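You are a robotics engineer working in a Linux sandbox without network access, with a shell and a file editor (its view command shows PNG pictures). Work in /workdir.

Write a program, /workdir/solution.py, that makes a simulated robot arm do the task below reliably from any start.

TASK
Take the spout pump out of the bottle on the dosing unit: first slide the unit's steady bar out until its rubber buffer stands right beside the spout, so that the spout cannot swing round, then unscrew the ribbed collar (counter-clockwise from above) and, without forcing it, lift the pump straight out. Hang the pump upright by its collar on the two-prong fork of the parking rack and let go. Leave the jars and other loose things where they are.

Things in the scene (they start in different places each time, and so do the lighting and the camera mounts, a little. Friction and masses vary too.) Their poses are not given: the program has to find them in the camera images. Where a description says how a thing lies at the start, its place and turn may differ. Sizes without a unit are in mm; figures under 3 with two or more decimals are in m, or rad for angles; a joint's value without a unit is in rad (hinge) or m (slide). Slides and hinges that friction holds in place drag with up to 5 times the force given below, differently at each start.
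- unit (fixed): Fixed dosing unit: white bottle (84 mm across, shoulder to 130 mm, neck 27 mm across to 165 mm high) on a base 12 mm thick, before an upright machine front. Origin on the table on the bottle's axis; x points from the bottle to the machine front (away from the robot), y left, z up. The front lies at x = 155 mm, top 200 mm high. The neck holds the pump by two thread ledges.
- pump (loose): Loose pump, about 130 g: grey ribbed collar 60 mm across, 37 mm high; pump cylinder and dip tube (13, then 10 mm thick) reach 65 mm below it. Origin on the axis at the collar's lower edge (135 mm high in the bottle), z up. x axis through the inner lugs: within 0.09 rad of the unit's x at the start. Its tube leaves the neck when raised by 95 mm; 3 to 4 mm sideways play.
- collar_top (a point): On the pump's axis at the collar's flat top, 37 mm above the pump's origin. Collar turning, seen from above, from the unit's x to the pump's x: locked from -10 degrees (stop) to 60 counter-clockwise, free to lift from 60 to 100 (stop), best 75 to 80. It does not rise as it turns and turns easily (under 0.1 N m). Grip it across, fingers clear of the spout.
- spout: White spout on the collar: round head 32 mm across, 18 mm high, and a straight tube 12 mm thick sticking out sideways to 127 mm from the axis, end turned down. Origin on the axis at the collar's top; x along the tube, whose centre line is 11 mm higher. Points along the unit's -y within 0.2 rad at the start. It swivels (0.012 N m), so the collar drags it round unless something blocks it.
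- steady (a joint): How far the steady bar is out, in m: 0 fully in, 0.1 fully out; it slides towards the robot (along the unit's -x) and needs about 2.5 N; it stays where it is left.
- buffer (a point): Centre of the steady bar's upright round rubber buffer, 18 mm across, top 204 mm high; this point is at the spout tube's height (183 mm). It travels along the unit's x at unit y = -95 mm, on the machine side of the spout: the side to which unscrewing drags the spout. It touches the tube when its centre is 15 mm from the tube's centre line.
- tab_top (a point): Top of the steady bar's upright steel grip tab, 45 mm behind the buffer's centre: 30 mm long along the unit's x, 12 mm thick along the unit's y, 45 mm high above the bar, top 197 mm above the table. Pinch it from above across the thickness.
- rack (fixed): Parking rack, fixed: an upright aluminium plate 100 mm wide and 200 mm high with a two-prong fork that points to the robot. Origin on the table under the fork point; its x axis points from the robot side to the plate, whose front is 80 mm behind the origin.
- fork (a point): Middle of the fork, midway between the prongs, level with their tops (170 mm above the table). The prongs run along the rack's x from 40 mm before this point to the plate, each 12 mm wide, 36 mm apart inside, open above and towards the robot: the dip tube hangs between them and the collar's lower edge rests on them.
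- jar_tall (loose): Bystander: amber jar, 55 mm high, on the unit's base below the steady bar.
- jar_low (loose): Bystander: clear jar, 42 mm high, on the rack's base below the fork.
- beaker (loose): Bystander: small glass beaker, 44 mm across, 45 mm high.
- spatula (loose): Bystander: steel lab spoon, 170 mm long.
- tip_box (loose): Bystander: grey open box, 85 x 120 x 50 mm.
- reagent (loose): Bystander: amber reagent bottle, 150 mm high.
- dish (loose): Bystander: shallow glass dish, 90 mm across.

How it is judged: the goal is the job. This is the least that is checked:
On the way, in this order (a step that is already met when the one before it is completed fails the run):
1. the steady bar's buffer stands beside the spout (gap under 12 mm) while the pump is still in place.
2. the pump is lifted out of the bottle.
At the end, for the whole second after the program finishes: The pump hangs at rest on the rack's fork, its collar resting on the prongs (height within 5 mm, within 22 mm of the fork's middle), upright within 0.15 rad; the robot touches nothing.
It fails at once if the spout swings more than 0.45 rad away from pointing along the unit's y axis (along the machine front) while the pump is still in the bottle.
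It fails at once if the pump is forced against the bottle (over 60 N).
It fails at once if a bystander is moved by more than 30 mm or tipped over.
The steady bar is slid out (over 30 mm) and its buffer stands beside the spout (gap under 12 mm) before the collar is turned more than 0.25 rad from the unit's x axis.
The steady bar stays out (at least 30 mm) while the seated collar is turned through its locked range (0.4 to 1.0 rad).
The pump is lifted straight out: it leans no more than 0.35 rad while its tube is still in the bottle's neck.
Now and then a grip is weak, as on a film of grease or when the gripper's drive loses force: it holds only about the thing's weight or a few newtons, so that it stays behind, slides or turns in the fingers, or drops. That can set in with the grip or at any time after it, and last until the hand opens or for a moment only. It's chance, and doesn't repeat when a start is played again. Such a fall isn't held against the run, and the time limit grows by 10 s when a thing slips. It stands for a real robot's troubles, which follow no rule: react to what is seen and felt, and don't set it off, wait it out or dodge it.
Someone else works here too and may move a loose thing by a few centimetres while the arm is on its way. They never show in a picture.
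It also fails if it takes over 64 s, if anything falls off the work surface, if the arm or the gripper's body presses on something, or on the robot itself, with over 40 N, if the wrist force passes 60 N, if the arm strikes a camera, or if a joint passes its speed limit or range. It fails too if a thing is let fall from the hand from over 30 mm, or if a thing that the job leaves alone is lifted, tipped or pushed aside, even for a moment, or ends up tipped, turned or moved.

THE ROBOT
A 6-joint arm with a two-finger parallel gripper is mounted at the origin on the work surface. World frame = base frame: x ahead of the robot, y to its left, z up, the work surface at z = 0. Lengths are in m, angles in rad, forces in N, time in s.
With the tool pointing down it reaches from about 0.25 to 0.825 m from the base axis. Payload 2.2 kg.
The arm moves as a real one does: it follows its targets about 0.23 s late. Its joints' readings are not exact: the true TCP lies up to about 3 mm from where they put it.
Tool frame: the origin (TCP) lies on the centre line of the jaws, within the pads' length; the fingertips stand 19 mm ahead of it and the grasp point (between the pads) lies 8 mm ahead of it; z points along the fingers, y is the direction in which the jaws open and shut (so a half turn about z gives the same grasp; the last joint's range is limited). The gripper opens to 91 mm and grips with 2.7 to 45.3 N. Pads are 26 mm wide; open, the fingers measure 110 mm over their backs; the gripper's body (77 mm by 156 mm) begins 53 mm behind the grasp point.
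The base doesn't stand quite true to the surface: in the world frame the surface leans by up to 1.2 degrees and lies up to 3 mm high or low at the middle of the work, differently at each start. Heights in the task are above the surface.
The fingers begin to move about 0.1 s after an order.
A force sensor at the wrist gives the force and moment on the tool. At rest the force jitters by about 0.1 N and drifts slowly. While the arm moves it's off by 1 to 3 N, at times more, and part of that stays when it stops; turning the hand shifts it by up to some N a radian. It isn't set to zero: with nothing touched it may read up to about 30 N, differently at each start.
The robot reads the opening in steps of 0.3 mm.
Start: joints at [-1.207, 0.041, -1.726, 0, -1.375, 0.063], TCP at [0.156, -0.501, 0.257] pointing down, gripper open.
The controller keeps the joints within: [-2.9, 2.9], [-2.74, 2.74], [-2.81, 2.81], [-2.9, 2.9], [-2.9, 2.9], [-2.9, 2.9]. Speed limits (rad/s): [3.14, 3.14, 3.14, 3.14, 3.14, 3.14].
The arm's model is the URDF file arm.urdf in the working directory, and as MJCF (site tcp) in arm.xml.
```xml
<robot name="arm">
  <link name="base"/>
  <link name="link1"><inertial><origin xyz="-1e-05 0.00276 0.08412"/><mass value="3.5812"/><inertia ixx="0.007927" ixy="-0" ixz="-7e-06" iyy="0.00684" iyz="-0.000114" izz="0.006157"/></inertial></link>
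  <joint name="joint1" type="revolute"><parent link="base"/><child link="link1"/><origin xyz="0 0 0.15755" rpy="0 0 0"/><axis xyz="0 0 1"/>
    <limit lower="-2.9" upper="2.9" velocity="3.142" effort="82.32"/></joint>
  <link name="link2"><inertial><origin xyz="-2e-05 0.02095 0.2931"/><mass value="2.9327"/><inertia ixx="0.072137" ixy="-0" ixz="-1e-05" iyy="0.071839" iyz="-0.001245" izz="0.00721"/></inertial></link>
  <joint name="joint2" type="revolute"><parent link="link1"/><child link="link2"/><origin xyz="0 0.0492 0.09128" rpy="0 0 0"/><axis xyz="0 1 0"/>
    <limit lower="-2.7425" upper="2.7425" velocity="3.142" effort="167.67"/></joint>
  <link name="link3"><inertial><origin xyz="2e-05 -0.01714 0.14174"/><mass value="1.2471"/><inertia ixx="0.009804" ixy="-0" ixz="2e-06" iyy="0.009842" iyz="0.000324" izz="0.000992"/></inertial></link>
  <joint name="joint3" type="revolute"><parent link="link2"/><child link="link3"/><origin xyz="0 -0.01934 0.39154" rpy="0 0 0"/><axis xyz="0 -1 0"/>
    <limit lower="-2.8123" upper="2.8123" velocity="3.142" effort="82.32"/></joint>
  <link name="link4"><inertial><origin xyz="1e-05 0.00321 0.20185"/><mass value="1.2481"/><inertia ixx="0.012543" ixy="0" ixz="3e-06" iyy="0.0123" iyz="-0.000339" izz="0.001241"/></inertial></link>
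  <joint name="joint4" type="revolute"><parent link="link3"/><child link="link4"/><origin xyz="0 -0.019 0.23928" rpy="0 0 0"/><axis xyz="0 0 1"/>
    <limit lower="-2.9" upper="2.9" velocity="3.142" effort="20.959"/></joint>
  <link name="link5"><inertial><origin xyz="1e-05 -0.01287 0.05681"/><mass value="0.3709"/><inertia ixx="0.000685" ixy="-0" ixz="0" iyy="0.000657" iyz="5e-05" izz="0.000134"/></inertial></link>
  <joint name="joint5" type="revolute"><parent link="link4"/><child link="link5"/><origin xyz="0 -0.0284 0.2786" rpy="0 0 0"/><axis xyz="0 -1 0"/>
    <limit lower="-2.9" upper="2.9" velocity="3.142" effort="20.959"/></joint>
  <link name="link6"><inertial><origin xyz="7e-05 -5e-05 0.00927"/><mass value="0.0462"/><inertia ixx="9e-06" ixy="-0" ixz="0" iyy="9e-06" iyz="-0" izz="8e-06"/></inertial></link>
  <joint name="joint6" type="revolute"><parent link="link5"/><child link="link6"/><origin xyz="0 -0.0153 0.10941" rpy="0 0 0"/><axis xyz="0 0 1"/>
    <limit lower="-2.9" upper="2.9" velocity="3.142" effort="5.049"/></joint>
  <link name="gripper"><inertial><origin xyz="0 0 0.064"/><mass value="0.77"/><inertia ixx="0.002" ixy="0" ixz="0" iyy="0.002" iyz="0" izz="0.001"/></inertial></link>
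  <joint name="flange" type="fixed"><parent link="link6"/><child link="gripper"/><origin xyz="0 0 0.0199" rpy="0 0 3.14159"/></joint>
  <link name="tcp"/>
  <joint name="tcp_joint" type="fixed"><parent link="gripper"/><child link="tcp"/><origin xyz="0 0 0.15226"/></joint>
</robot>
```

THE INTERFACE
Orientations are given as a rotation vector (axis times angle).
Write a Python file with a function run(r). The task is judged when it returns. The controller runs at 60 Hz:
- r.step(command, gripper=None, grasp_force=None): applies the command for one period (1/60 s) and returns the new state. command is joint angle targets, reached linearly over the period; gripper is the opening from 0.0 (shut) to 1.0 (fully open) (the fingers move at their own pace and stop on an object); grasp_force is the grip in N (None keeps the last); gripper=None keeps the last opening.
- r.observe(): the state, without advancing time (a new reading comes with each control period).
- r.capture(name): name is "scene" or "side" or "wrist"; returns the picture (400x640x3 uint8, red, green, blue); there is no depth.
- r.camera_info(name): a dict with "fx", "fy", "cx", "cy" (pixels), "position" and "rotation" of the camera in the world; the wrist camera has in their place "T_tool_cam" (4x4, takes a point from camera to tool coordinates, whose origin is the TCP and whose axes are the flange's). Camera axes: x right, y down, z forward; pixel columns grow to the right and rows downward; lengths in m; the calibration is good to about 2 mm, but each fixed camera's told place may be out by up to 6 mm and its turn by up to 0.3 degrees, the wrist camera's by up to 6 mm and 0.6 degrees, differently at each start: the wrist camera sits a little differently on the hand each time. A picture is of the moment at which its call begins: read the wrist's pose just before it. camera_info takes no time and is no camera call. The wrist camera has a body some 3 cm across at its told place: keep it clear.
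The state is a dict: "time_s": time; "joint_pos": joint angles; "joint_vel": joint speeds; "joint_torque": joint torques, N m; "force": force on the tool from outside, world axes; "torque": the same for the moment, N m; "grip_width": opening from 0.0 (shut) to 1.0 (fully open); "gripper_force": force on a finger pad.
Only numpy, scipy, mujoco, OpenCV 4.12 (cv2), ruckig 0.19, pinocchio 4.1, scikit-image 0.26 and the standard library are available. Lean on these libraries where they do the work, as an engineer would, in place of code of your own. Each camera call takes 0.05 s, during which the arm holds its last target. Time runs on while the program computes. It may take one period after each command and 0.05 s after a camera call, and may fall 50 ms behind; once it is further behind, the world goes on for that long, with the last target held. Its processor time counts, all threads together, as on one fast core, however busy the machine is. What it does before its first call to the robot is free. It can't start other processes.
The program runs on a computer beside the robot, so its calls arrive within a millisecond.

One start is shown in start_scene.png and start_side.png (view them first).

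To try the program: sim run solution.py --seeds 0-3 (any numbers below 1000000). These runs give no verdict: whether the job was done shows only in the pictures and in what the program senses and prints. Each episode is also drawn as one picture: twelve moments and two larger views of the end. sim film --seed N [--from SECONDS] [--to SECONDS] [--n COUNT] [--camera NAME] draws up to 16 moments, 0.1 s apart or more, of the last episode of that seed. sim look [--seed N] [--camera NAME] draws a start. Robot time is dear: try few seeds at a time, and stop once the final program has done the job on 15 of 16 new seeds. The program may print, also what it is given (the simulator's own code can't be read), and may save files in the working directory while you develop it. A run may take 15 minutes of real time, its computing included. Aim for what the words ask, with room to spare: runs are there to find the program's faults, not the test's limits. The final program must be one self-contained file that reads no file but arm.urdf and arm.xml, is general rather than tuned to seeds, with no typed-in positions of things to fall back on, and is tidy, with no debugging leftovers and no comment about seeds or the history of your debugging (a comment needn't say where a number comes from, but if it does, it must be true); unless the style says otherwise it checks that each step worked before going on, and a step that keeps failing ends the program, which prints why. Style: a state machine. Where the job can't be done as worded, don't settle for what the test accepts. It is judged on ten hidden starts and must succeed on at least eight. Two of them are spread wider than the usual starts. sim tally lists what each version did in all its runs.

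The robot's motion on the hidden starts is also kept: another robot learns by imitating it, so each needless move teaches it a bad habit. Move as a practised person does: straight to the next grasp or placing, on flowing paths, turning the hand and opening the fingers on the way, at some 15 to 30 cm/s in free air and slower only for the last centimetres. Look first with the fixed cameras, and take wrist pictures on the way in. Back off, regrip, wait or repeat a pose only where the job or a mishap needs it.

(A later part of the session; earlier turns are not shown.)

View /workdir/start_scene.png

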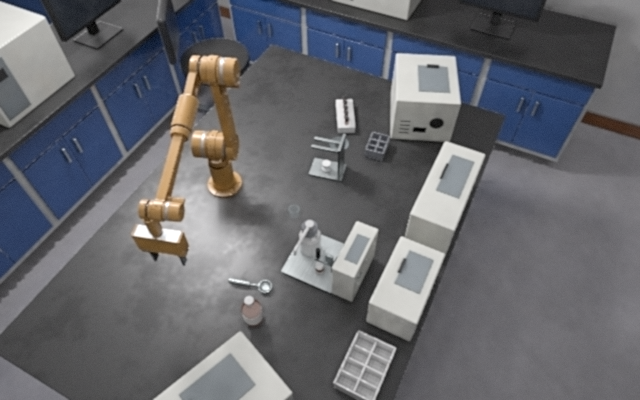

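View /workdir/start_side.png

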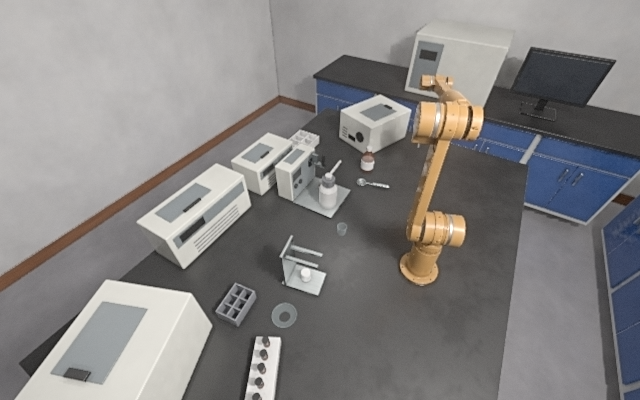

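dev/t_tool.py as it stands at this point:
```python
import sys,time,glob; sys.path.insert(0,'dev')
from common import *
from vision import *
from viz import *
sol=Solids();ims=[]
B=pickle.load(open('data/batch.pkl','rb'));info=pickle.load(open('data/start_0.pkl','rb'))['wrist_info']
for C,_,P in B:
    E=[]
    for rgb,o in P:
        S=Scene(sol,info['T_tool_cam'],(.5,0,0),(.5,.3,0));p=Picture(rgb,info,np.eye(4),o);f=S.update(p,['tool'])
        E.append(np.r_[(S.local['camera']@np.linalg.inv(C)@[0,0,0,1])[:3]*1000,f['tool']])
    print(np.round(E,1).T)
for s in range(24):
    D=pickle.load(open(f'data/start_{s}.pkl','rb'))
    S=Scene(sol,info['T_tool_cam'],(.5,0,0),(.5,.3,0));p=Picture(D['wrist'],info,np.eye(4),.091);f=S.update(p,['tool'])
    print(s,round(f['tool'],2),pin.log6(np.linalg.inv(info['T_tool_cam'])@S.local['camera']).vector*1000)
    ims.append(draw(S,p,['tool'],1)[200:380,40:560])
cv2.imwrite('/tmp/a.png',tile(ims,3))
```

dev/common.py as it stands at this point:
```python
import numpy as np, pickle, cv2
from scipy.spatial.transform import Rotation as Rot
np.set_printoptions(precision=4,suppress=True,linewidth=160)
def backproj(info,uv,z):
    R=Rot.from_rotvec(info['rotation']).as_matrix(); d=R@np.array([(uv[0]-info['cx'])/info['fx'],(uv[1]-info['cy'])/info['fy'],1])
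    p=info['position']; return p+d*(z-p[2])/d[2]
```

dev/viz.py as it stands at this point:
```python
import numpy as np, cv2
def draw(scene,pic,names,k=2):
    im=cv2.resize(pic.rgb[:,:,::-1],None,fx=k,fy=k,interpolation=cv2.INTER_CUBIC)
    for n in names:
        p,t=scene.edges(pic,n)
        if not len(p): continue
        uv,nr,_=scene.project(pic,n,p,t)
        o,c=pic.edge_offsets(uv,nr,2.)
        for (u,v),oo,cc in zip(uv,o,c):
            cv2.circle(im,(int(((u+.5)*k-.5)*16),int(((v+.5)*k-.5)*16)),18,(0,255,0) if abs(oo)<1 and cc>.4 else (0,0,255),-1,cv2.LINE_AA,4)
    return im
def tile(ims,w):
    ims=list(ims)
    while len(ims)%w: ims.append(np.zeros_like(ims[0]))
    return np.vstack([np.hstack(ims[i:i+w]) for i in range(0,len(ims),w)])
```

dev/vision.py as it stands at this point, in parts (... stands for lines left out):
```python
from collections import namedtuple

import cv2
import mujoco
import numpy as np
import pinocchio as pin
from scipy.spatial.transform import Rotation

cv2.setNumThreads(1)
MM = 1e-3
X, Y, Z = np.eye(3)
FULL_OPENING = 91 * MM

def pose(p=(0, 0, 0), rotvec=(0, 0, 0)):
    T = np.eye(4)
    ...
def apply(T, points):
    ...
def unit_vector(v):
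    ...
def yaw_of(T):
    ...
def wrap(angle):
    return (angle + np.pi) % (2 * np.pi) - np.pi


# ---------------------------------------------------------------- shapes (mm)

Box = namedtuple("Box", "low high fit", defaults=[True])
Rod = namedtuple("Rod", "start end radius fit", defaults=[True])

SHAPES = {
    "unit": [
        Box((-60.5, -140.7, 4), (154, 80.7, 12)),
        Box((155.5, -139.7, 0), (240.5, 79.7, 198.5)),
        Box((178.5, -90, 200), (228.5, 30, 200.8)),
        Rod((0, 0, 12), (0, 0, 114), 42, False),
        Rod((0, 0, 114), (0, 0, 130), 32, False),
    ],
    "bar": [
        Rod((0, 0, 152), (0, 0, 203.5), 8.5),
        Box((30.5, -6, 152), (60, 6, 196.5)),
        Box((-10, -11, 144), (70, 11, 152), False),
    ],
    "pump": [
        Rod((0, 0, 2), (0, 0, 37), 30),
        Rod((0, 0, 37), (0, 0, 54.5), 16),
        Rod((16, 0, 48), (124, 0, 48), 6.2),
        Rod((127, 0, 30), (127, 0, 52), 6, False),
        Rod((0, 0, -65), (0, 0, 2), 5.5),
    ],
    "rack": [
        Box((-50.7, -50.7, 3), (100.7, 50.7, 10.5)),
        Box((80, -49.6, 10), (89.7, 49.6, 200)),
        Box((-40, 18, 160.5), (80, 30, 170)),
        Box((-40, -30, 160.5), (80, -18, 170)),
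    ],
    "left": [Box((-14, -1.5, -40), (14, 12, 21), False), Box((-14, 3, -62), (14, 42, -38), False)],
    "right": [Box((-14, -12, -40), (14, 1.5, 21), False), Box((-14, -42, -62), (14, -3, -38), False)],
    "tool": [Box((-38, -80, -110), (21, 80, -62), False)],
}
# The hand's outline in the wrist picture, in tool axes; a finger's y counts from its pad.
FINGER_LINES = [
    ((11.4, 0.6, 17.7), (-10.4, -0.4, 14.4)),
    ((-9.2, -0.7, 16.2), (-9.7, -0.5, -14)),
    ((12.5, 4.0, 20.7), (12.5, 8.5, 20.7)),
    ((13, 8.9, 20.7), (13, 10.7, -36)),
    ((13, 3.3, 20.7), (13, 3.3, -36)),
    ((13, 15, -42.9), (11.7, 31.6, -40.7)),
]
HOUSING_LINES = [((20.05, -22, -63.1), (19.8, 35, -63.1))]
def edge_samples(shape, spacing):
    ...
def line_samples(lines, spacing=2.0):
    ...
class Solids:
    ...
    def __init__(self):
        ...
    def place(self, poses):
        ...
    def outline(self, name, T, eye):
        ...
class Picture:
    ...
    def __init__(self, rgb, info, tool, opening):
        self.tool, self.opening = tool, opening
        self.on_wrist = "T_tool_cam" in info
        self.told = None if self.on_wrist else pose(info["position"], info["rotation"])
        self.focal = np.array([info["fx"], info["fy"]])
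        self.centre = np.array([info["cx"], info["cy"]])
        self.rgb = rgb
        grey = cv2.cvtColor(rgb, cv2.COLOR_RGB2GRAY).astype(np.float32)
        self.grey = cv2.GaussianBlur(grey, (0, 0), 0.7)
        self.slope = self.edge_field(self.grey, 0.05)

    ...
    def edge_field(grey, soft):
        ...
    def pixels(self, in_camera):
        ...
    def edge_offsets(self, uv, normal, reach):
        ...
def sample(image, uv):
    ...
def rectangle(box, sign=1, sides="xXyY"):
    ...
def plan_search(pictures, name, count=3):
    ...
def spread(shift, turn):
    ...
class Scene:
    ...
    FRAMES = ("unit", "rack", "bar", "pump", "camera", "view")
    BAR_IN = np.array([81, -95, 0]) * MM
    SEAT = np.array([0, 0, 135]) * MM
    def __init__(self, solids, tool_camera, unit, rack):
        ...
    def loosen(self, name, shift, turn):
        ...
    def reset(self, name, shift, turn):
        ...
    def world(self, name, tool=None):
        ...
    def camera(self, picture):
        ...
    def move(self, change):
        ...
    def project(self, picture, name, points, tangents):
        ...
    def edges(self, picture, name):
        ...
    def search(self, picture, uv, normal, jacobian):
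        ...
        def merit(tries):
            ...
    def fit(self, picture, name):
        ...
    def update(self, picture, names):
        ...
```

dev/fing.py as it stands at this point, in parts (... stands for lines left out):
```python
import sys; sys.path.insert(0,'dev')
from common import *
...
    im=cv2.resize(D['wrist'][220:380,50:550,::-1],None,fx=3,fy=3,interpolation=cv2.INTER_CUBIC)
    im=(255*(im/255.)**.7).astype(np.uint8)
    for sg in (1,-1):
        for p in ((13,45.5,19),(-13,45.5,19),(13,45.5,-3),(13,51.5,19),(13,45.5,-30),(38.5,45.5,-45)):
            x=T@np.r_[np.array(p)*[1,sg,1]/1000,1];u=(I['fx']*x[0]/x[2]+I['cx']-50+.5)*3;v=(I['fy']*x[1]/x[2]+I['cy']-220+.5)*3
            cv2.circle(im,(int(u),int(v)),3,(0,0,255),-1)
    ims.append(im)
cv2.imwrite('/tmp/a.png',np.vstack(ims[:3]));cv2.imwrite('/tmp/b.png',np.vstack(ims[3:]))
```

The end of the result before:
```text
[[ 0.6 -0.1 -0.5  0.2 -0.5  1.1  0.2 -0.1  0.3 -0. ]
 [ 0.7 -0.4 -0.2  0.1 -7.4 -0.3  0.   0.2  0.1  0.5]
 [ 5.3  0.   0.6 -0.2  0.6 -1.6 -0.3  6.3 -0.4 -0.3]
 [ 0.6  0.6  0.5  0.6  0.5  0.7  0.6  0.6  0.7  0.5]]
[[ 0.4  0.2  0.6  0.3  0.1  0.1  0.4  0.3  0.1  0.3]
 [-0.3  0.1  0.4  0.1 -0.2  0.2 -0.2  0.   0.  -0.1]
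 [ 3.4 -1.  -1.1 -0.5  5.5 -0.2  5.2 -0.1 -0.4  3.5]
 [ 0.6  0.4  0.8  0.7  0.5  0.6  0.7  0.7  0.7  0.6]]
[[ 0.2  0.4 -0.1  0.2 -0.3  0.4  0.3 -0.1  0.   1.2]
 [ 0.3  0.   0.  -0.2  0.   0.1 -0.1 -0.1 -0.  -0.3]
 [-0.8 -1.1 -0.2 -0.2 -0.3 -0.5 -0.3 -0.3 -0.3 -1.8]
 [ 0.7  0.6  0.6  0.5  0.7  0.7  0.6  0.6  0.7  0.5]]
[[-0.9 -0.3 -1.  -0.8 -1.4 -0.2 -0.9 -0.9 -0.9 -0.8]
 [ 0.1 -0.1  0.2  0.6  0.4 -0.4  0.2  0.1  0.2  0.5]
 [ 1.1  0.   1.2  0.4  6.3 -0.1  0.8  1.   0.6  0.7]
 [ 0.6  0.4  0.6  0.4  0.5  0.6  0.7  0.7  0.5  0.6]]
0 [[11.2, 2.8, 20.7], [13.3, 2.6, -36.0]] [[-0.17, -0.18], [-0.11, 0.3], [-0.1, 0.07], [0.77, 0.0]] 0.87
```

```bash
cd /workdir; python - <<'E'
s=open('dev/vision.py').read()
s=s.replace("    ((13, 3.3, 20.7), (13, 3.3, -36)),\n","")
s=s.replace('''        self.grey = cv2.GaussianBlur''','''        if self.on_wrist:
            # Blacken the orange housing, whose highlights would pass for its outline.
            red, _, blue = cv2.split(rgb.astype(np.float32))
            grey *= np.clip(2.0 - 6.0 * (red - blue) / (red + 20), 0, 1)
        self.grey = cv2.GaussianBlur''')
open('dev/vision.py','w').write(s)
E
python dev/t_tool.py
```

```text
[[ 0.  -0.4 -0.6  0.1 -0.3  0.   0.1 -0.1  0.3 -0.5]
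 [-0.  -0.4 -0.3  0.  -7.6  0.1  0.   0.   0.1 -0. ]
 [-0.2  1.2  0.9 -0.   0.3 -0.  -0.2 -0.1 -0.3  0.5]
 [ 0.7  0.6  0.6  0.7  0.5  0.8  0.7  0.8  0.8  0.6]]
[[ 0.4 -0.2  0.6  0.3 -0.2  0.   0.4  0.3  0.1  0.4]
 [-0.  -0.3  0.4  0.1  0.1  0.1  0.2 -0.1  0.1  0.1]
 [ 0.2  1.4 -1.3 -0.5  0.6  0.2 -0.5  0.3 -0.3 -0.9]
 [ 0.8  0.5  0.8  0.6  0.5  0.7  0.8  0.8  0.8  0.7]]
[[ 0.   0.2 -0.2  0.3 -0.4  0.3  0.3 -0.2 -0.2 -2.2]
 [ 0.2  0.  -0.3 -0.2  0.   0.  -0.1 -0.2 -0.1 -2.6]
 [-0.6 -0.9 -0.5 -0.2 -0.2 -0.4 -0.1  0.3 -0.2  3.2]
 [ 0.8  0.6  0.6  0.7  0.8  0.8  0.8  0.7  0.8  0.6]]
[[-1.1 -1.5 -1.  -1.3 -1.4 -1.3 -0.8 -0.9 -1.3 -1.2]
 [ 0.1  0.1  0.1  0.3  0.3  0.2  0.3  0.1  0.1 -0.1]
 [ 1.5  1.8  1.3  1.1  1.4  1.5  0.9  1.1  1.4  1.5]
 [ 0.7  0.4  0.7  0.5  0.6  0.7  0.7  0.8  0.7  0.6]]
0 0.91 [-2.1991 -2.1     1.8117  1.9726  1.9229  5.8001]
1 0.65 [ 3.3542 -1.1504  0.3984  3.1037  2.6332  0.8564]
2 0.79 [-1.0395 -2.918  -1.3733  1.1112 -1.1112 -3.9945]
3 0.87 [-0.7416  1.3297  2.7892  3.8644  4.3503  6.8488]
4 0.9 [-0.2618  4.0838 -4.0414  3.9405  0.9312  8.8001]
5 0.83 [-1.5168  5.9484 -0.9174 -0.138  -1.1568  0.6572]
6 0.73 [-1.8919  0.2493  4.3901  5.7705 -0.3664  1.9993]
7 0.78 [1.0846 1.1305 0.9854 3.7071 2.2539 4.3673]
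8 0.93 [ 1.649  -0.4609  1.0235  0.7265 -2.0723 -7.4688]
9 0.88 [-2.472  -0.0006  2.2965 -4.4767 -2.5609 -0.6715]
10 0.69 [ 3.4062 -1.2756 -3.2359  2.3468  1.0523  1.6785]
11 0.87 [-1.5532 -2.5591 -2.9063  3.0972 -4.5925 -4.3165]
12 0.73 [0.0031 2.6871 4.3741 2.5348 1.5304 1.6069]
13 0.91 [-3.0648 -0.2767  3.3363 -3.1072 -2.1415 -2.2765]
14 0.72 [-1.8292 -1.1771  1.0683  2.6836  1.5411  3.1639]
15 0.61 [ 4.286   1.8054  2.9799  4.3803  4.6817 -0.1712]
16 0.77 [ 0.5967 -2.1783  1.641   3.2757 -0.2136 -0.1421]
17 0.82 [ 0.5812  3.3653  4.7232  0.2788 -0.4261 -4.1491]
18 0.76 [-0.929  -3.0525  3.5736  3.9446 -2.5449 -5.5489]
19 0.74 [ 2.5196 -0.1727 -0.2005 -0.4231  0.3564 -2.0064]
20 0.91 [-0.6263  1.1886  2.5921  1.4814  1.2548  2.4476]
21 0.9 [-0.3186  2.6399  2.089   1.3579 -0.6346  1.383 ]
22 0.97 [-1.0156 -0.4844 -2.0029  1.6052  1.223   5.3839]
23 0.74 [-0.9621 -0.8107  4.4809  3.6959 -0.3894 -1.9514]
```

```bash
cd /workdir; cat > dev/control.py <<'E'


# ---------------------------------------------------------------- motion

DT = 1 / 60
SERVO_LAG = 0.125       # the part of the arm's lag that is fed forward, s
TURN_LENGTH = 0.16      # one radian of hand turn counts as this much path, m
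ACCELERATION = 0.9
FREE, NEAR, CREEP = 0.28, 0.09, 0.025
KNOCK = 22.0            # any move stops at this force

Via = namedtuple("Via", "pose speed blend", defaults=[FREE, 0.0])


class Mishap(Exception):
    """A step went wrong; the state machine goes on with the named state."""

    def __init__(self, reason, resume):
        super().__init__(reason)
        self.resume = resume


class Knock(Exception):
    """The hand met something that it should not have."""


def hand_pose(frame, point, yaw=0.0):
    """The hand pointing down the frame's z, with the TCP at a point given in mm."""
    return frame @ pose(np.multiply(point, MM), Z * yaw) @ pose(rotvec=X * np.pi)


def shifted(T, shift):
    return pose(shift) @ T


def difference(A, B):
    return np.r_[A[:3, 3] - B[:3, 3], pin.log3(A[:3, :3] @ B[:3, :3].T)]


def displaced(T, change):
    moved = pose(T[:3, 3] + change[:3], change[3:])
    moved[:3, :3] = moved[:3, :3] @ T[:3, :3]
    return moved


def time_path(start, vias):
    """Rows of (shift, turn, stage) from the start, one per period, with rounded corners.

    The stage runs from 0 at the start through 1 at the first via, and so on.
    """
    scale = np.r_[1, 1, 1, [TURN_LENGTH] * 3]
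    nodes = np.array([np.r_[difference(T, start), i] for i, T in enumerate([start] + [v.pose for v in vias])])
    lengths = np.maximum(np.linalg.norm(np.diff(nodes[:, :6], axis=0) * scale, axis=1), 1e-6)
    u = np.linspace(0, 1, 25)[1:, None]
    pieces, used = [nodes[:1]], 0.0
    for i, via in enumerate(vias, 1):
        back = min(via.blend / lengths[i - 1], 1 - used) if i < len(vias) else 0.0
        entry = nodes[i] + (nodes[i - 1] - nodes[i]) * back
        pieces.append(pieces[-1][-1] * (1 - u) + entry * u)
        if i < len(vias):
            used = min(via.blend / lengths[i], 0.7)
            leave = nodes[i] + (nodes[i + 1] - nodes[i]) * used
            pieces.append(entry * (1 - u) ** 2 + 2 * u * (1 - u) * nodes[i] + leave * u ** 2)
    curve = np.vstack(pieces)
    arc = np.r_[0, np.cumsum(np.linalg.norm(np.diff(curve[:, :6], axis=0) * scale, axis=1) + 1e-9)]
    s, ds = np.linspace(0, arc[-1], int(arc[-1] / MM) + 8, retstep=True)
    curve = np.column_stack([np.interp(s, arc, column) for column in curve.T])
    bend = np.linalg.norm(np.gradient(np.gradient(curve[:, :6] * scale, ds, axis=0), ds, axis=0), axis=1)
    limit = np.array([v.speed for v in vias])[np.minimum(curve[:, 6].astype(int), len(vias) - 1)]
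    squared = np.minimum(limit ** 2, 1.5 * ACCELERATION / np.maximum(bend, 1e-6))
    squared[[0, -1]] = 0
    ramp = 2 * ACCELERATION * s
    speed = np.sqrt(np.maximum(np.minimum(np.minimum.accumulate(squared - ramp) + ramp,
                                          np.minimum.accumulate((squared + ramp)[::-1])[::-1] - ramp), 0))
    times = np.r_[0, np.cumsum(2 * ds / (speed[1:] + speed[:-1]))]
    ticks = np.arange(-4 * DT, times[-1] + 5 * DT, DT)
    rows = np.column_stack([np.interp(ticks, times, column) for column in curve.T])
    return convolve1d(rows, np.hanning(11) / np.hanning(11).sum(), axis=0, mode="nearest")


class Arm:
    """Cartesian moves, the gripper and the wrist force."""

    def __init__(self, robot):
        self.robot = robot
        self.model = pin.buildModelFromUrdf("arm.urdf")
        self.data = self.model.createData()
        self.tcp = self.model.getFrameId("tcp")
        self.state = robot.observe()
        self.joints = np.array(self.state["joint_pos"])
        self.target = self.tool
        self.order, self.squeeze = 1.0, 15.0
        self.smooth_force = np.array(self.state["force"])
        self.tare()

    def forward(self, q):
        pin.framesForwardKinematics(self.model, self.data, q)
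        return self.data.oMf[self.tcp].homogeneous.copy()

    def inverse(self, T, q):
        for _ in range(30):
            error = difference(T, self.forward(q))
            if np.abs(error).max() < 1e-5:
                break
            J = pin.computeFrameJacobian(self.model, self.data, q, self.tcp, pin.LOCAL_WORLD_ALIGNED)
            step = J.T @ np.linalg.solve(J @ J.T + 1e-5 * np.eye(6), error)
            q = q + step * min(1, 0.5 / np.abs(step).max())
        return q

    @property
    def tool(self):
        return self.forward(np.array(self.state["joint_pos"]))

    @property
    def time(self):
        return self.state["time_s"]

    @property
    def opening(self):
        return self.state["grip_width"] * FULL_OPENING

    @property
    def force(self):
        return self.smooth_force - self.force_zero

    def tare(self):
        self.force_zero = self.smooth_force.copy()

    def fingers(self, opening, squeeze=None):
        self.order = float(np.clip(opening / FULL_OPENING, 0, 1))
        self.squeeze = squeeze or self.squeeze

    def send(self, T):
        wanted = np.clip(self.inverse(T, self.joints), self.model.lowerPositionLimit + 0.02,
                         self.model.upperPositionLimit - 0.02)
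        change = wanted - self.joints
        self.joints = self.joints + change * min(1, 0.09 / max(np.abs(change).max(), 1e-9))
        self.state = self.robot.step(self.joints, gripper=self.order, grasp_force=self.squeeze)
        self.smooth_force += 0.4 * (self.state["force"] - self.smooth_force)

    def capture(self, camera):
        self.state = self.robot.observe()
        tool, opening = self.tool, self.opening
        picture = Picture(self.robot.capture(camera), self.robot.camera_info(camera), tool, opening)
        self.state = self.robot.observe()
        return picture

    def stop(self):
        self.target = self.tool
        self.send(self.target)

    def yielding(self, axes):
        """This period's retreat from the contact force, along the given axes."""
        along = np.reshape(axes, (-1, 3)) @ self.force
        along = np.clip(along - np.clip(along, -2.5, 2.5), -12, 12)
        return along @ np.reshape(axes, (-1, 3)) * 0.5 * MM * DT

    def hold(self, seconds, until=None, give=()):
        """Stay put, giving way along some axes. True if `until` came about in time."""
        end = self.time + seconds
        while self.time < end:
            self.target = shifted(self.target, self.yielding(give))
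            self.send(self.target)
            if until and until():
                return True
        return False

    def follow(self, vias, goal=None, cues=(), until=None, give=()):
        """Move through the vias. True if `until` stopped the move early.

        goal() is the latest estimate of the last via's pose, towards which the path is eased.
        cues are (stage, action) pairs; until(stage) is asked every period.
        """
        start, rows = self.target, time_path(self.target, vias)
        led = rows[:, :6] + SERVO_LAG * np.gradient(rows[:, :6], DT, axis=0)
        cues = sorted(cues, key=lambda cue: cue[0])
        eased, correction, given = np.zeros((3, 6))
        began, k = self.time, 0
        try:
            while k < len(rows) - 1 or cues:
                k = min(round((self.time - began) / DT) + 1, len(rows) - 1)
                due = cues and rows[k, 6] >= cues[0][0] - 1e-6
                if goal:
                    eased += 0.25 * (difference(goal(), vias[-1].pose) - eased)
                    correction += 0.25 * (eased - correction)
                given[:3] += self.yielding(give)
                self.target = displaced(displaced(start, rows[k, :6]), correction + given)
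                self.send(displaced(displaced(start, led[k]), correction + given))
                if np.linalg.norm(self.force) > KNOCK:
                    raise Knock(f"{np.linalg.norm(self.force):.0f} N on the hand")
                if until and until(rows[k, 6]):
                    self.stop()
                    return True
                if due:
                    cues.pop(0)[1]()
        except (Knock, Mishap):
            self.stop()
            raise
        return False


# ---------------------------------------------------------------- the job

TAB_GRASP = (45, 0, 186)        # TCP in the bar's frame, mm
COLLAR_GRASP = 31               # TCP above the collar's lower edge, mm
CLEAR = 238                     # TCP height at which the fingertips pass over the unit, mm
CARRY = 282                     # collar height at which the dip tube passes over everything, mm
FORK = 170
GAP = 3 * MM
UNSCREW = np.radians(78)
EXTRA_TURN = np.radians(36)     # from a locked collar this cannot reach the far stop
TRIES = 4


class Job:
    """The state machine: each state is a method that returns the next one."""

    def __init__(self, robot):
        self.solids = Solids()
        self.arm = Arm(robot)
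        self.scene = None
        self.turn_due = UNSCREW
        self.turn_room = 0.0

    def run(self):
        state, failures = self.survey, Counter()
        while state:
            try:
                print(f"{self.arm.time:5.1f} s  {state.__name__}")
                state = state()
            except (Mishap, Knock) as trouble:
                print(f"{self.arm.time:5.1f} s  {state.__name__} failed: {trouble}")
                failures[state.__name__] += 1
                if failures[state.__name__] >= TRIES or not getattr(trouble, "resume", None):
                    print(f"Giving up: {state.__name__} keeps failing ({trouble}).")
                    return
                state = trouble.resume
        print("The pump hangs on the fork.")

    # -- helpers

    def look(self, *names, camera="wrist"):
        return self.scene.update(self.arm.capture(camera), names)

    def look_at_unit(self):
        return self.look("tool", "unit", "pump", "bar")

    def gap(self):
        """Room between the buffer and the spout's tube."""
        buffer = apply(np.linalg.inv(self.scene.world("pump", self.arm.tool)), self.scene.world("bar")[:3, 3])
        return buffer[1] - 15 * MM

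    def height(self, frame="unit"):
        return apply(np.linalg.inv(self.scene.world(frame)), self.arm.target[:3, 3])[2] / MM

    def raised(self, height, frame="unit"):
        """The hand's pose moved straight up to a height in mm."""
        return shifted(self.arm.target, self.scene.world(frame)[:3, 2] * max(height - self.height(frame), 1) * MM)

    def close_on(self, width, squeeze, give):
        """Shut the fingers. True if they hold something of this width firmly."""
        arm = self.arm
        arm.fingers(0, squeeze)
        firm = arm.hold(0.5 + (arm.opening - width) / 0.1, lambda: arm.state["gripper_force"] > 0.7 * squeeze, give)
        arm.hold(0.06, give=give)
        return firm and abs(arm.opening - width) < 4 * MM

    def let_go(self, opening=FULL_OPENING, room=6 * MM):
        wide = min(self.arm.opening + room, opening - MM)
        self.arm.fingers(opening)
        if not self.arm.hold(1.5, lambda: self.arm.opening > wide):
            raise Mishap("the fingers do not open", None)

    def collar_yaw(self):
        """Hand yaw on the unit from which the unscrewing keeps both fingers clear of the spout."""
        buffer = self.scene.local["bar"][:3, 3]
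        spout = np.arctan2(buffer[1], buffer[0]) - np.arcsin(15 * MM / np.hypot(*buffer[:2]))
        unit = self.scene.world("unit")
        yaw = spout + np.pi - UNSCREW / 2
        last_joint = np.arctan2(unit[1, 3], unit[0, 3]) - yaw_of(unit) - yaw - UNSCREW
        return yaw if last_joint > -2.75 else yaw - np.pi

    def hanging_yaw(self):
        """Hand yaw on the rack: the least turn that keeps the spout clear and the wrist in range."""
        rack, unit = self.scene.world("rack"), self.scene.world("unit")
        now = wrap(yaw_of(self.arm.target) - yaw_of(rack))
        for turn in sorted(np.arange(-2.0, 2.0, 0.05), key=abs):
            spout = now + turn - yaw_of(self.scene.local["pump"])
            tip = apply(np.linalg.inv(unit) @ rack, (0.127 * np.cos(spout), 0.127 * np.sin(spout), 0))
            over_machine = 0.12 < tip[0] < 0.275 and -0.175 < tip[1] < 0.115
            over_bar = -0.04 < tip[0] < 0.16 and -0.135 < tip[1] < -0.055
            last_joint = np.arctan2(rack[1, 3], rack[0, 3]) - yaw_of(rack) - now - turn
            if abs(last_joint) < 2.7 and np.cos(spout) < 0.5 and not over_machine and not over_bar:
                return now + turn
        raise Mishap("there is no room for the spout at the rack", None)

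    # -- states

    def survey(self):
        """Find the unit and the rack with the fixed cameras, and the wrist camera's true mount."""
        pictures = [self.arm.capture(name) for name in ("side", "scene")]
        unit, rack = (plan_search(pictures, name)[0] for name in ("unit", "rack"))
        self.scene = Scene(self.solids, self.arm.robot.camera_info("wrist")["T_tool_cam"], unit[1:], rack[1:])
        found = [self.scene.update(picture, ("unit", "rack", "pump", "bar")) for picture in pictures]
        for name in ("unit", "rack"):
            if max(f[name] or 0 for f in found) < 0.5:
                raise Mishap(f"the {name} is not to be seen", self.survey)
        self.look("tool")
        return self.reach_tab

    def reach_tab(self):
        arm, scene = self.arm, self.scene

        def grasp():
            return hand_pose(scene.world("bar"), TAB_GRASP)

        bar = scene.world("bar")
        vias = [Via(hand_pose(bar, (-10, -25, 305)), FREE, 0.09), Via(hand_pose(bar, (45, 0, 250)), FREE, 0.035),
                Via(hand_pose(bar, (45, 0, 205)), FREE), Via(grasp(), NEAR)]
        arm.follow(vias, grasp, [(0.85, self.look_at_unit), (1.2, self.look_at_unit), (2.0, self.look_at_unit),
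                                 (1.3, lambda: arm.fingers(32 * MM)), (2.3, arm.tare), (3.7, lambda: arm.fingers(0, 25))])
        if not self.close_on(12 * MM, 25, give=bar[:3, 1]):
            raise Mishap("no firm hold on the tab", None)
        return self.slide_bar

    def slide_bar(self):
        arm, scene = self.arm, self.scene
        unit = scene.world("unit")
        travel = (self.gap() - GAP) / (scene.world("pump")[:3, 1] @ unit[:3, 0])
        arm.follow([Via(shifted(arm.target, -travel * unit[:3, 0]), 0.12)], give=unit[:3, 1:3].T)
        self.let_go()
        scene.local["bar"] = shifted(scene.local["bar"], -travel * X)
        scene.loosen("bar", (8, 0, 0), 0)
        return self.reach_collar

    def reach_collar(self):
        arm, scene = self.arm, self.scene
        yaw = self.collar_yaw()

        def at(height):
            return hand_pose(scene.world("unit") @ pose(scene.local["pump"][:3, 3]), (0, 0, height), yaw)

        vias = [Via(self.raised(CLEAR + 12), FREE, 0.03), Via(at(CLEAR + 12 - 135), FREE, 0.035),
                Via(at(COLLAR_GRASP + 18), FREE), Via(at(COLLAR_GRASP), NEAR)]
        arm.tare()
        arm.follow(vias, lambda: at(COLLAR_GRASP),
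                   [(1.1, self.look_at_unit), (1.6, self.look_at_unit), (2.2, self.look_at_unit),
                    (2.4, arm.tare), (3.5, lambda: arm.fingers(0, 14))])
        print("gap", self.gap())
        if not self.close_on(60 * MM, 14, give=arm.target[:3, :2].T):
            raise Mishap("no firm hold on the collar", None)
        return self.unscrew

    def unscrew(self):
        arm, scene = self.arm, self.scene
        axis = scene.world("unit")[:3, 2]
        arm.follow([Via(displaced(arm.target, np.r_[0, 0, 0, axis * self.turn_due]), 0.25)], give=arm.target[:3, :2].T)
        scene.local["pump"] = scene.local["pump"] @ pose(rotvec=Z * self.gap() / 0.095)
        arm.hold(0.1)
        return self.carry

    def carry(self):
        arm, scene = self.arm, self.scene
        scene.local["pump"] = np.linalg.inv(arm.tool) @ scene.world("pump")
        scene.parent["pump"] = "tool"
        scene.reset("pump", 1.5, (0.01, 0.01, 0.05))
        scene.loosen("rack", 1.5, 0.002)
        yaw = self.hanging_yaw()

        def at(height):
            T = hand_pose(scene.world("rack"), (0, 0, height), yaw)
            return T @ pose(-scene.local["pump"][:3, 3])

        def watch():
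            scene.loosen("pump", (1, 1, 4), (0.02, 0.02, 0.05))
            self.look("pump", "rack")

        arm.tare()
        up = scene.world("unit")[:3, 2] * MM
        vias = [Via(shifted(arm.target, 5 * up), CREEP), Via(shifted(arm.target, (CARRY - 135) * up), 0.2, 0.042),
                Via(at(CARRY), FREE, 0.045), Via(at(FORK + 25), FREE), Via(at(FORK + 4), NEAR), Via(at(FORK - 3), CREEP)]
        touched = arm.follow(vias, lambda: at(FORK - 3), [(1.1, watch), (2.75, watch), (3.15, watch), (4.7, arm.tare)],
                             until=lambda stage: stage > 4.8 and arm.force[2] > 3)
        print("touched", touched, apply(np.linalg.inv(scene.world("rack")), scene.world("pump", arm.tool)[:3, 3]))
        return self.release

    def release(self):
        arm, scene = self.arm, self.scene
        self.let_go()
        scene.local["pump"] = np.linalg.inv(scene.world("rack")) @ scene.world("pump", arm.tool)
        scene.parent["pump"] = "rack"
        scene.reset("pump", 3, (0.03, 0.03, 0.1))
        arm.follow([Via(self.raised(FORK + 110, "rack"), 0.2)])
        print(self.look("rack", "pump"), scene.local["pump"][:3, 2:].T)


def run(r):
    Job(r).run()
E
sed -i 's/^from collections import namedtuple/from collections import Counter, namedtuple/; s/^from scipy.spatial.transform import Rotation/from scipy.ndimage import convolve1d/' dev/vision.py
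cat > dev/rec.py <<'E'
import sys,pickle,os,time
sys.path.insert(0,'/workdir')
import numpy as np, solution as S
class Proxy:
    def __init__(s,r): s.r=r;s.log=[];s.pics=[]
    def step(s,c,gripper=None,grasp_force=None):
        st=s.r.step(c,gripper=gripper,grasp_force=grasp_force);s.log.append((np.array(c),gripper,grasp_force,st));return st
    def observe(s): return s.r.observe()
    def camera_info(s,n): return s.r.camera_info(n)
    def capture(s,n):
        st=s.r.observe();im=s.r.capture(n);s.pics.append(dict(cam=n,state=st,img=im,info=s.r.camera_info(n)));return im
def run(r,hook=None):
    p=Proxy(r);upd=S.Scene.update;ups=[]
    def update(self,picture,names,*a,**k):
        pre=(dict(self.local),dict(self.parent),self.cov.copy())
        f=upd(self,picture,names,*a,**k)
        ups.append(dict(i=[id(q['img']) for q in p.pics].index(id(picture.rgb)),names=names,f=f,pre=pre,local=dict(self.local),parent=dict(self.parent),tool=picture.tool,opening=picture.opening));return f
    S.Scene.update=update
    if hook: hook(p)
    try: S.run(p)
    finally:
        S.Scene.update=upd
        fn=f"/workdir/data/run_{r.camera_info('scene')['position'][0]:.6f}.pkl";pickle.dump((p.log,p.pics,ups),open(fn,'wb'));print(fn)
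E
cat > dev/go.sh <<'E'
#!/bin/bash
cd /workdir; cat dev/vision.py dev/control.py > solution.py
sim run ${2:-dev/rec.py} --seeds $1 > /tmp/out.txt 2>&1; grep -v -e 'data/run_' -e 'printed:' /tmp/out.txt
python - <<'P'
import re,os
for blk in re.split(r'\n(?=seed \d+:)',open('/tmp/out.txt').read()):
    m=re.search(r'seed (\d+):',blk);f=re.search(r'/workdir/data/run_\S+',blk)
    if m and f: os.rename(f.group(0),f'/workdir/data/ep_{m.group(1)}.pkl')
P
E
chmod +x dev/go.sh
cat > dev/show.py <<'E'
import sys; sys.path[:0]=['dev','.']
from common import *
from solution import *
from viz import *
m=pin.buildModelFromUrdf('arm.urdf'); d=m.createData(); F=m.getFrameId('tcp')
def fk(q):
    pin.framesForwardKinematics(m,d,q); return d.oMf[F].homogeneous.copy()
def plot(t,series,W=1500,H=170):
    rows=[]
    for name,y in series:
        y=np.array(y).reshape(len(t),-1);im=np.full((H,W,3),255,np.uint8);lo,hi=y.min(),y.max()+1e-9
        for s in range(int(t[-1])+1): x=int(s/t[-1]*(W-1));cv2.line(im,(x,0),(x,H),(220,220,220));cv2.putText(im,str(s),(x,H-3),0,.35,(0,0,0))
        if lo<0<hi: z=int(H-8-(0-lo)/(hi-lo)*(H-16));cv2.line(im,(0,z),(W,z),(200,200,200))
        for c,col in zip(y.T,[(0,0,220),(0,160,0),(220,0,0),(0,160,200),(160,0,160),(0,0,0)]):
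            cv2.polylines(im,[np.c_[t/t[-1]*(W-1),H-8-(c-lo)/(hi-lo)*(H-16)].astype(np.int32)],False,col,1,cv2.LINE_AA)
        cv2.putText(im,f'{name} [{lo:.3f},{hi:.3f}]',(5,15),0,.5,(0,0,0));rows.append(im)
    return np.vstack(rows)
if __name__=='__main__':
    log,pics,ups=pickle.load(open(f'data/ep_{sys.argv[1]}.pkl','rb'))
    g=lambda k:np.array([l[3][k] for l in log]);t=g('time_s');T=np.array([fk(q) for q in g('joint_pos')]);p=T[:,:3,3]
    cv2.imwrite('/tmp/p.png',plot(t,[('pos',p),('speed',np.linalg.norm(np.gradient(p,t,axis=0),axis=1)),('qd',g('joint_vel')),('F',g('force')-g('force')[0]),('M',g('torque')-g('torque')[0]),('w',g('grip_width')*91),('gf',g('gripper_force'))]))
    S=Scene(Solids(),np.eye(4),(0,0,0),(0,0,0));ims=[]
    for u in ups:
        q=pics[u['i']];S.local=u['local'];S.parent=u['parent'];P=Picture(q['img'],q['info'],u['tool'],u['opening'])
        print(round(q['state']['time_s'],2),q['cam'],{a:b and round(b,2) for a,b in u['f'].items()},'U',(S.local['unit'][:3,3]*1000).round(1),round(yaw_of(S.local['unit']),3),'R',(S.local['rack'][:3,3]*1000).round(1),'bar',(S.local['bar'][0,3]*1000).round(1),'P',(S.local['pump'][:3,3]*1000).round(1),round(yaw_of(S.local['pump']),3),'view',(S.local['view'][:3,3]*1000).round(1))
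        im=draw(S,P,u['names'],1);cv2.putText(im,f"{q['state']['time_s']:.2f}",(5,20),0,.6,(0,255,255),2);ims.append(im)
    a=int(sys.argv[2]) if len(sys.argv)>2 else 3
    cv2.imwrite('/tmp/a.png',tile(ims[a:a+12],3))
E
dev/go.sh 19; python dev/show.py 19
```

View /tmp/a.png

View /tmp/p.png

```text
seed 19: ran (13.69 s, 0.06 s of it while the program computed)
  peaks (forces smoothed over 0.04 s; joint_speed as a share of its limit): {'wrist_N': 11.87, 'joint_speed': 0.5}
      0.0 s  survey
      0.2 s  reach_tab
      3.1 s  slide_bar
      4.1 s  reach_collar
    gap 0.0040364009060216005
      6.2 s  unscrew
      7.5 s  carry
    touched True [0.00021186 0.00025537 0.1682141 ]
     11.4 s  release
    {'rack': 0.5380686521530151, 'pump': 0.7882634997367859} [[-6.77734018e-03 -1.45391752e-02  9.99871332e-01]
     [ 4.61229506e-04  1.52360052e-03  1.66241401e-01]]
    The pump hangs on the fork.
seed 19 drawn, picture: /workdir/pics/film_29_19.png
1 run
0.0 side {'unit': 0.89, 'rack': 0.93, 'pump': 0.92, 'bar': 0.73} U [ 454.  -151.3   -0.3] -0.182 R [502.1 323.2   0.8] bar 82.6 P [  0.   -0.1 135. ] -1.551 view [ 1.3  0.7 -0.4]
0.05 scene {'unit': 0.86, 'rack': 0.77, 'pump': 0.81, 'bar': 0.41} U [ 452.4 -154.5   -1. ] -0.177 R [499.7 323.    3.1] bar 81.7 P [  0.1   0.1 135. ] -1.554 view [2.4 1.4 1.3]
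0.16 wrist {'tool': 0.74} U [ 452.4 -154.5   -1. ] -0.177 R [499.7 323.    3.1] bar 81.7 P [  0.1   0.1 135. ] -1.554 view [0. 0. 0.]
1.77 wrist {'tool': 0.71, 'unit': 0.56, 'pump': 0.59, 'bar': 0.38} U [ 453.7 -154.5   -1.3] -0.171 R [500.8 323.7   3.8] bar 81.6 P [  0.2   1.  135.2] -1.565 view [-0.  0. -0.]
2.02 wrist {'tool': 0.62, 'unit': 0.46, 'pump': 0.48, 'bar': 0.25} U [ 454.2 -154.8   -0.9] -0.172 R [501.1 323.2   4.1] bar 81.6 P [  0.3   1.  135.2] -1.566 view [-0.1 -0.2  0.1]
2.29 wrist {'tool': 0.32, 'unit': 0.58, 'pump': 0.15, 'bar': 0.23} U [ 454.4 -155.2   -0.6] -0.172 R [501.3 322.8   4.3] bar 81.7 P [  0.5   1.  135.2] -1.566 view [ 0.  -0.4  0. ]
4.62 wrist {'tool': 0.48, 'unit': 0.46, 'pump': 0.1, 'bar': 0.44} U [ 454.1 -155.7   -0.6] -0.17 R [501.  322.5   4.3] bar 19.3 P [  0.6   1.2 135.2] -1.567 view [ 0.2 -0.3 -0.1]
4.96 wrist {'tool': 0.62, 'unit': 0.34, 'pump': 0.47, 'bar': 0.24} U [ 453.9 -155.8   -0.4] -0.17 R [500.7 322.3   4.6] bar 19.5 P [  0.5   0.8 135.3] -1.567 view [ 0.5 -0.2  0.3]
5.28 wrist {'tool': 0.57, 'unit': 0.6, 'pump': 0.64, 'bar': 0.67} U [ 453.6 -155.4   -0.2] -0.17 R [500.4 322.5   5.1] bar 19.7 P [  0.5   0.7 135.4] -1.568 view [-0.2  0.2 -0.2]
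8.01 wrist {'pump': 0.53, 'rack': None} U [ 453.6 -155.4   -0.2] -0.17 R [500.4 322.5   5.1] bar 19.7 P [-1.8  0.3 35.5] -2.468 view [0. 0. 0.]
9.91 wrist {'pump': 0.52, 'rack': 0.47} U [ 453.6 -155.3   -0.2] -0.17 R [499.8 323.6   5.9] bar 19.8 P [-2.2  0.6 36. ] -2.452 view [-0.1 -0.   0. ]
10.36 wrist {'pump': 0.51, 'rack': 0.56} U [ 453.7 -155.2   -0.2] -0.17 R [500.  324.    5.9] bar 19.8 P [-2.5  0.4 36.1] -2.49 view [-0.2 -0.2  0. ]
12.34 wrist {'rack': 0.54, 'pump': 0.79} U [ 453.7 -155.2   -0.2] -0.171 R [500.3 323.4   6.1] bar 19.8 P [  0.5   1.5 166.2] -1.678 view [0.7 0.1 0.1]
```

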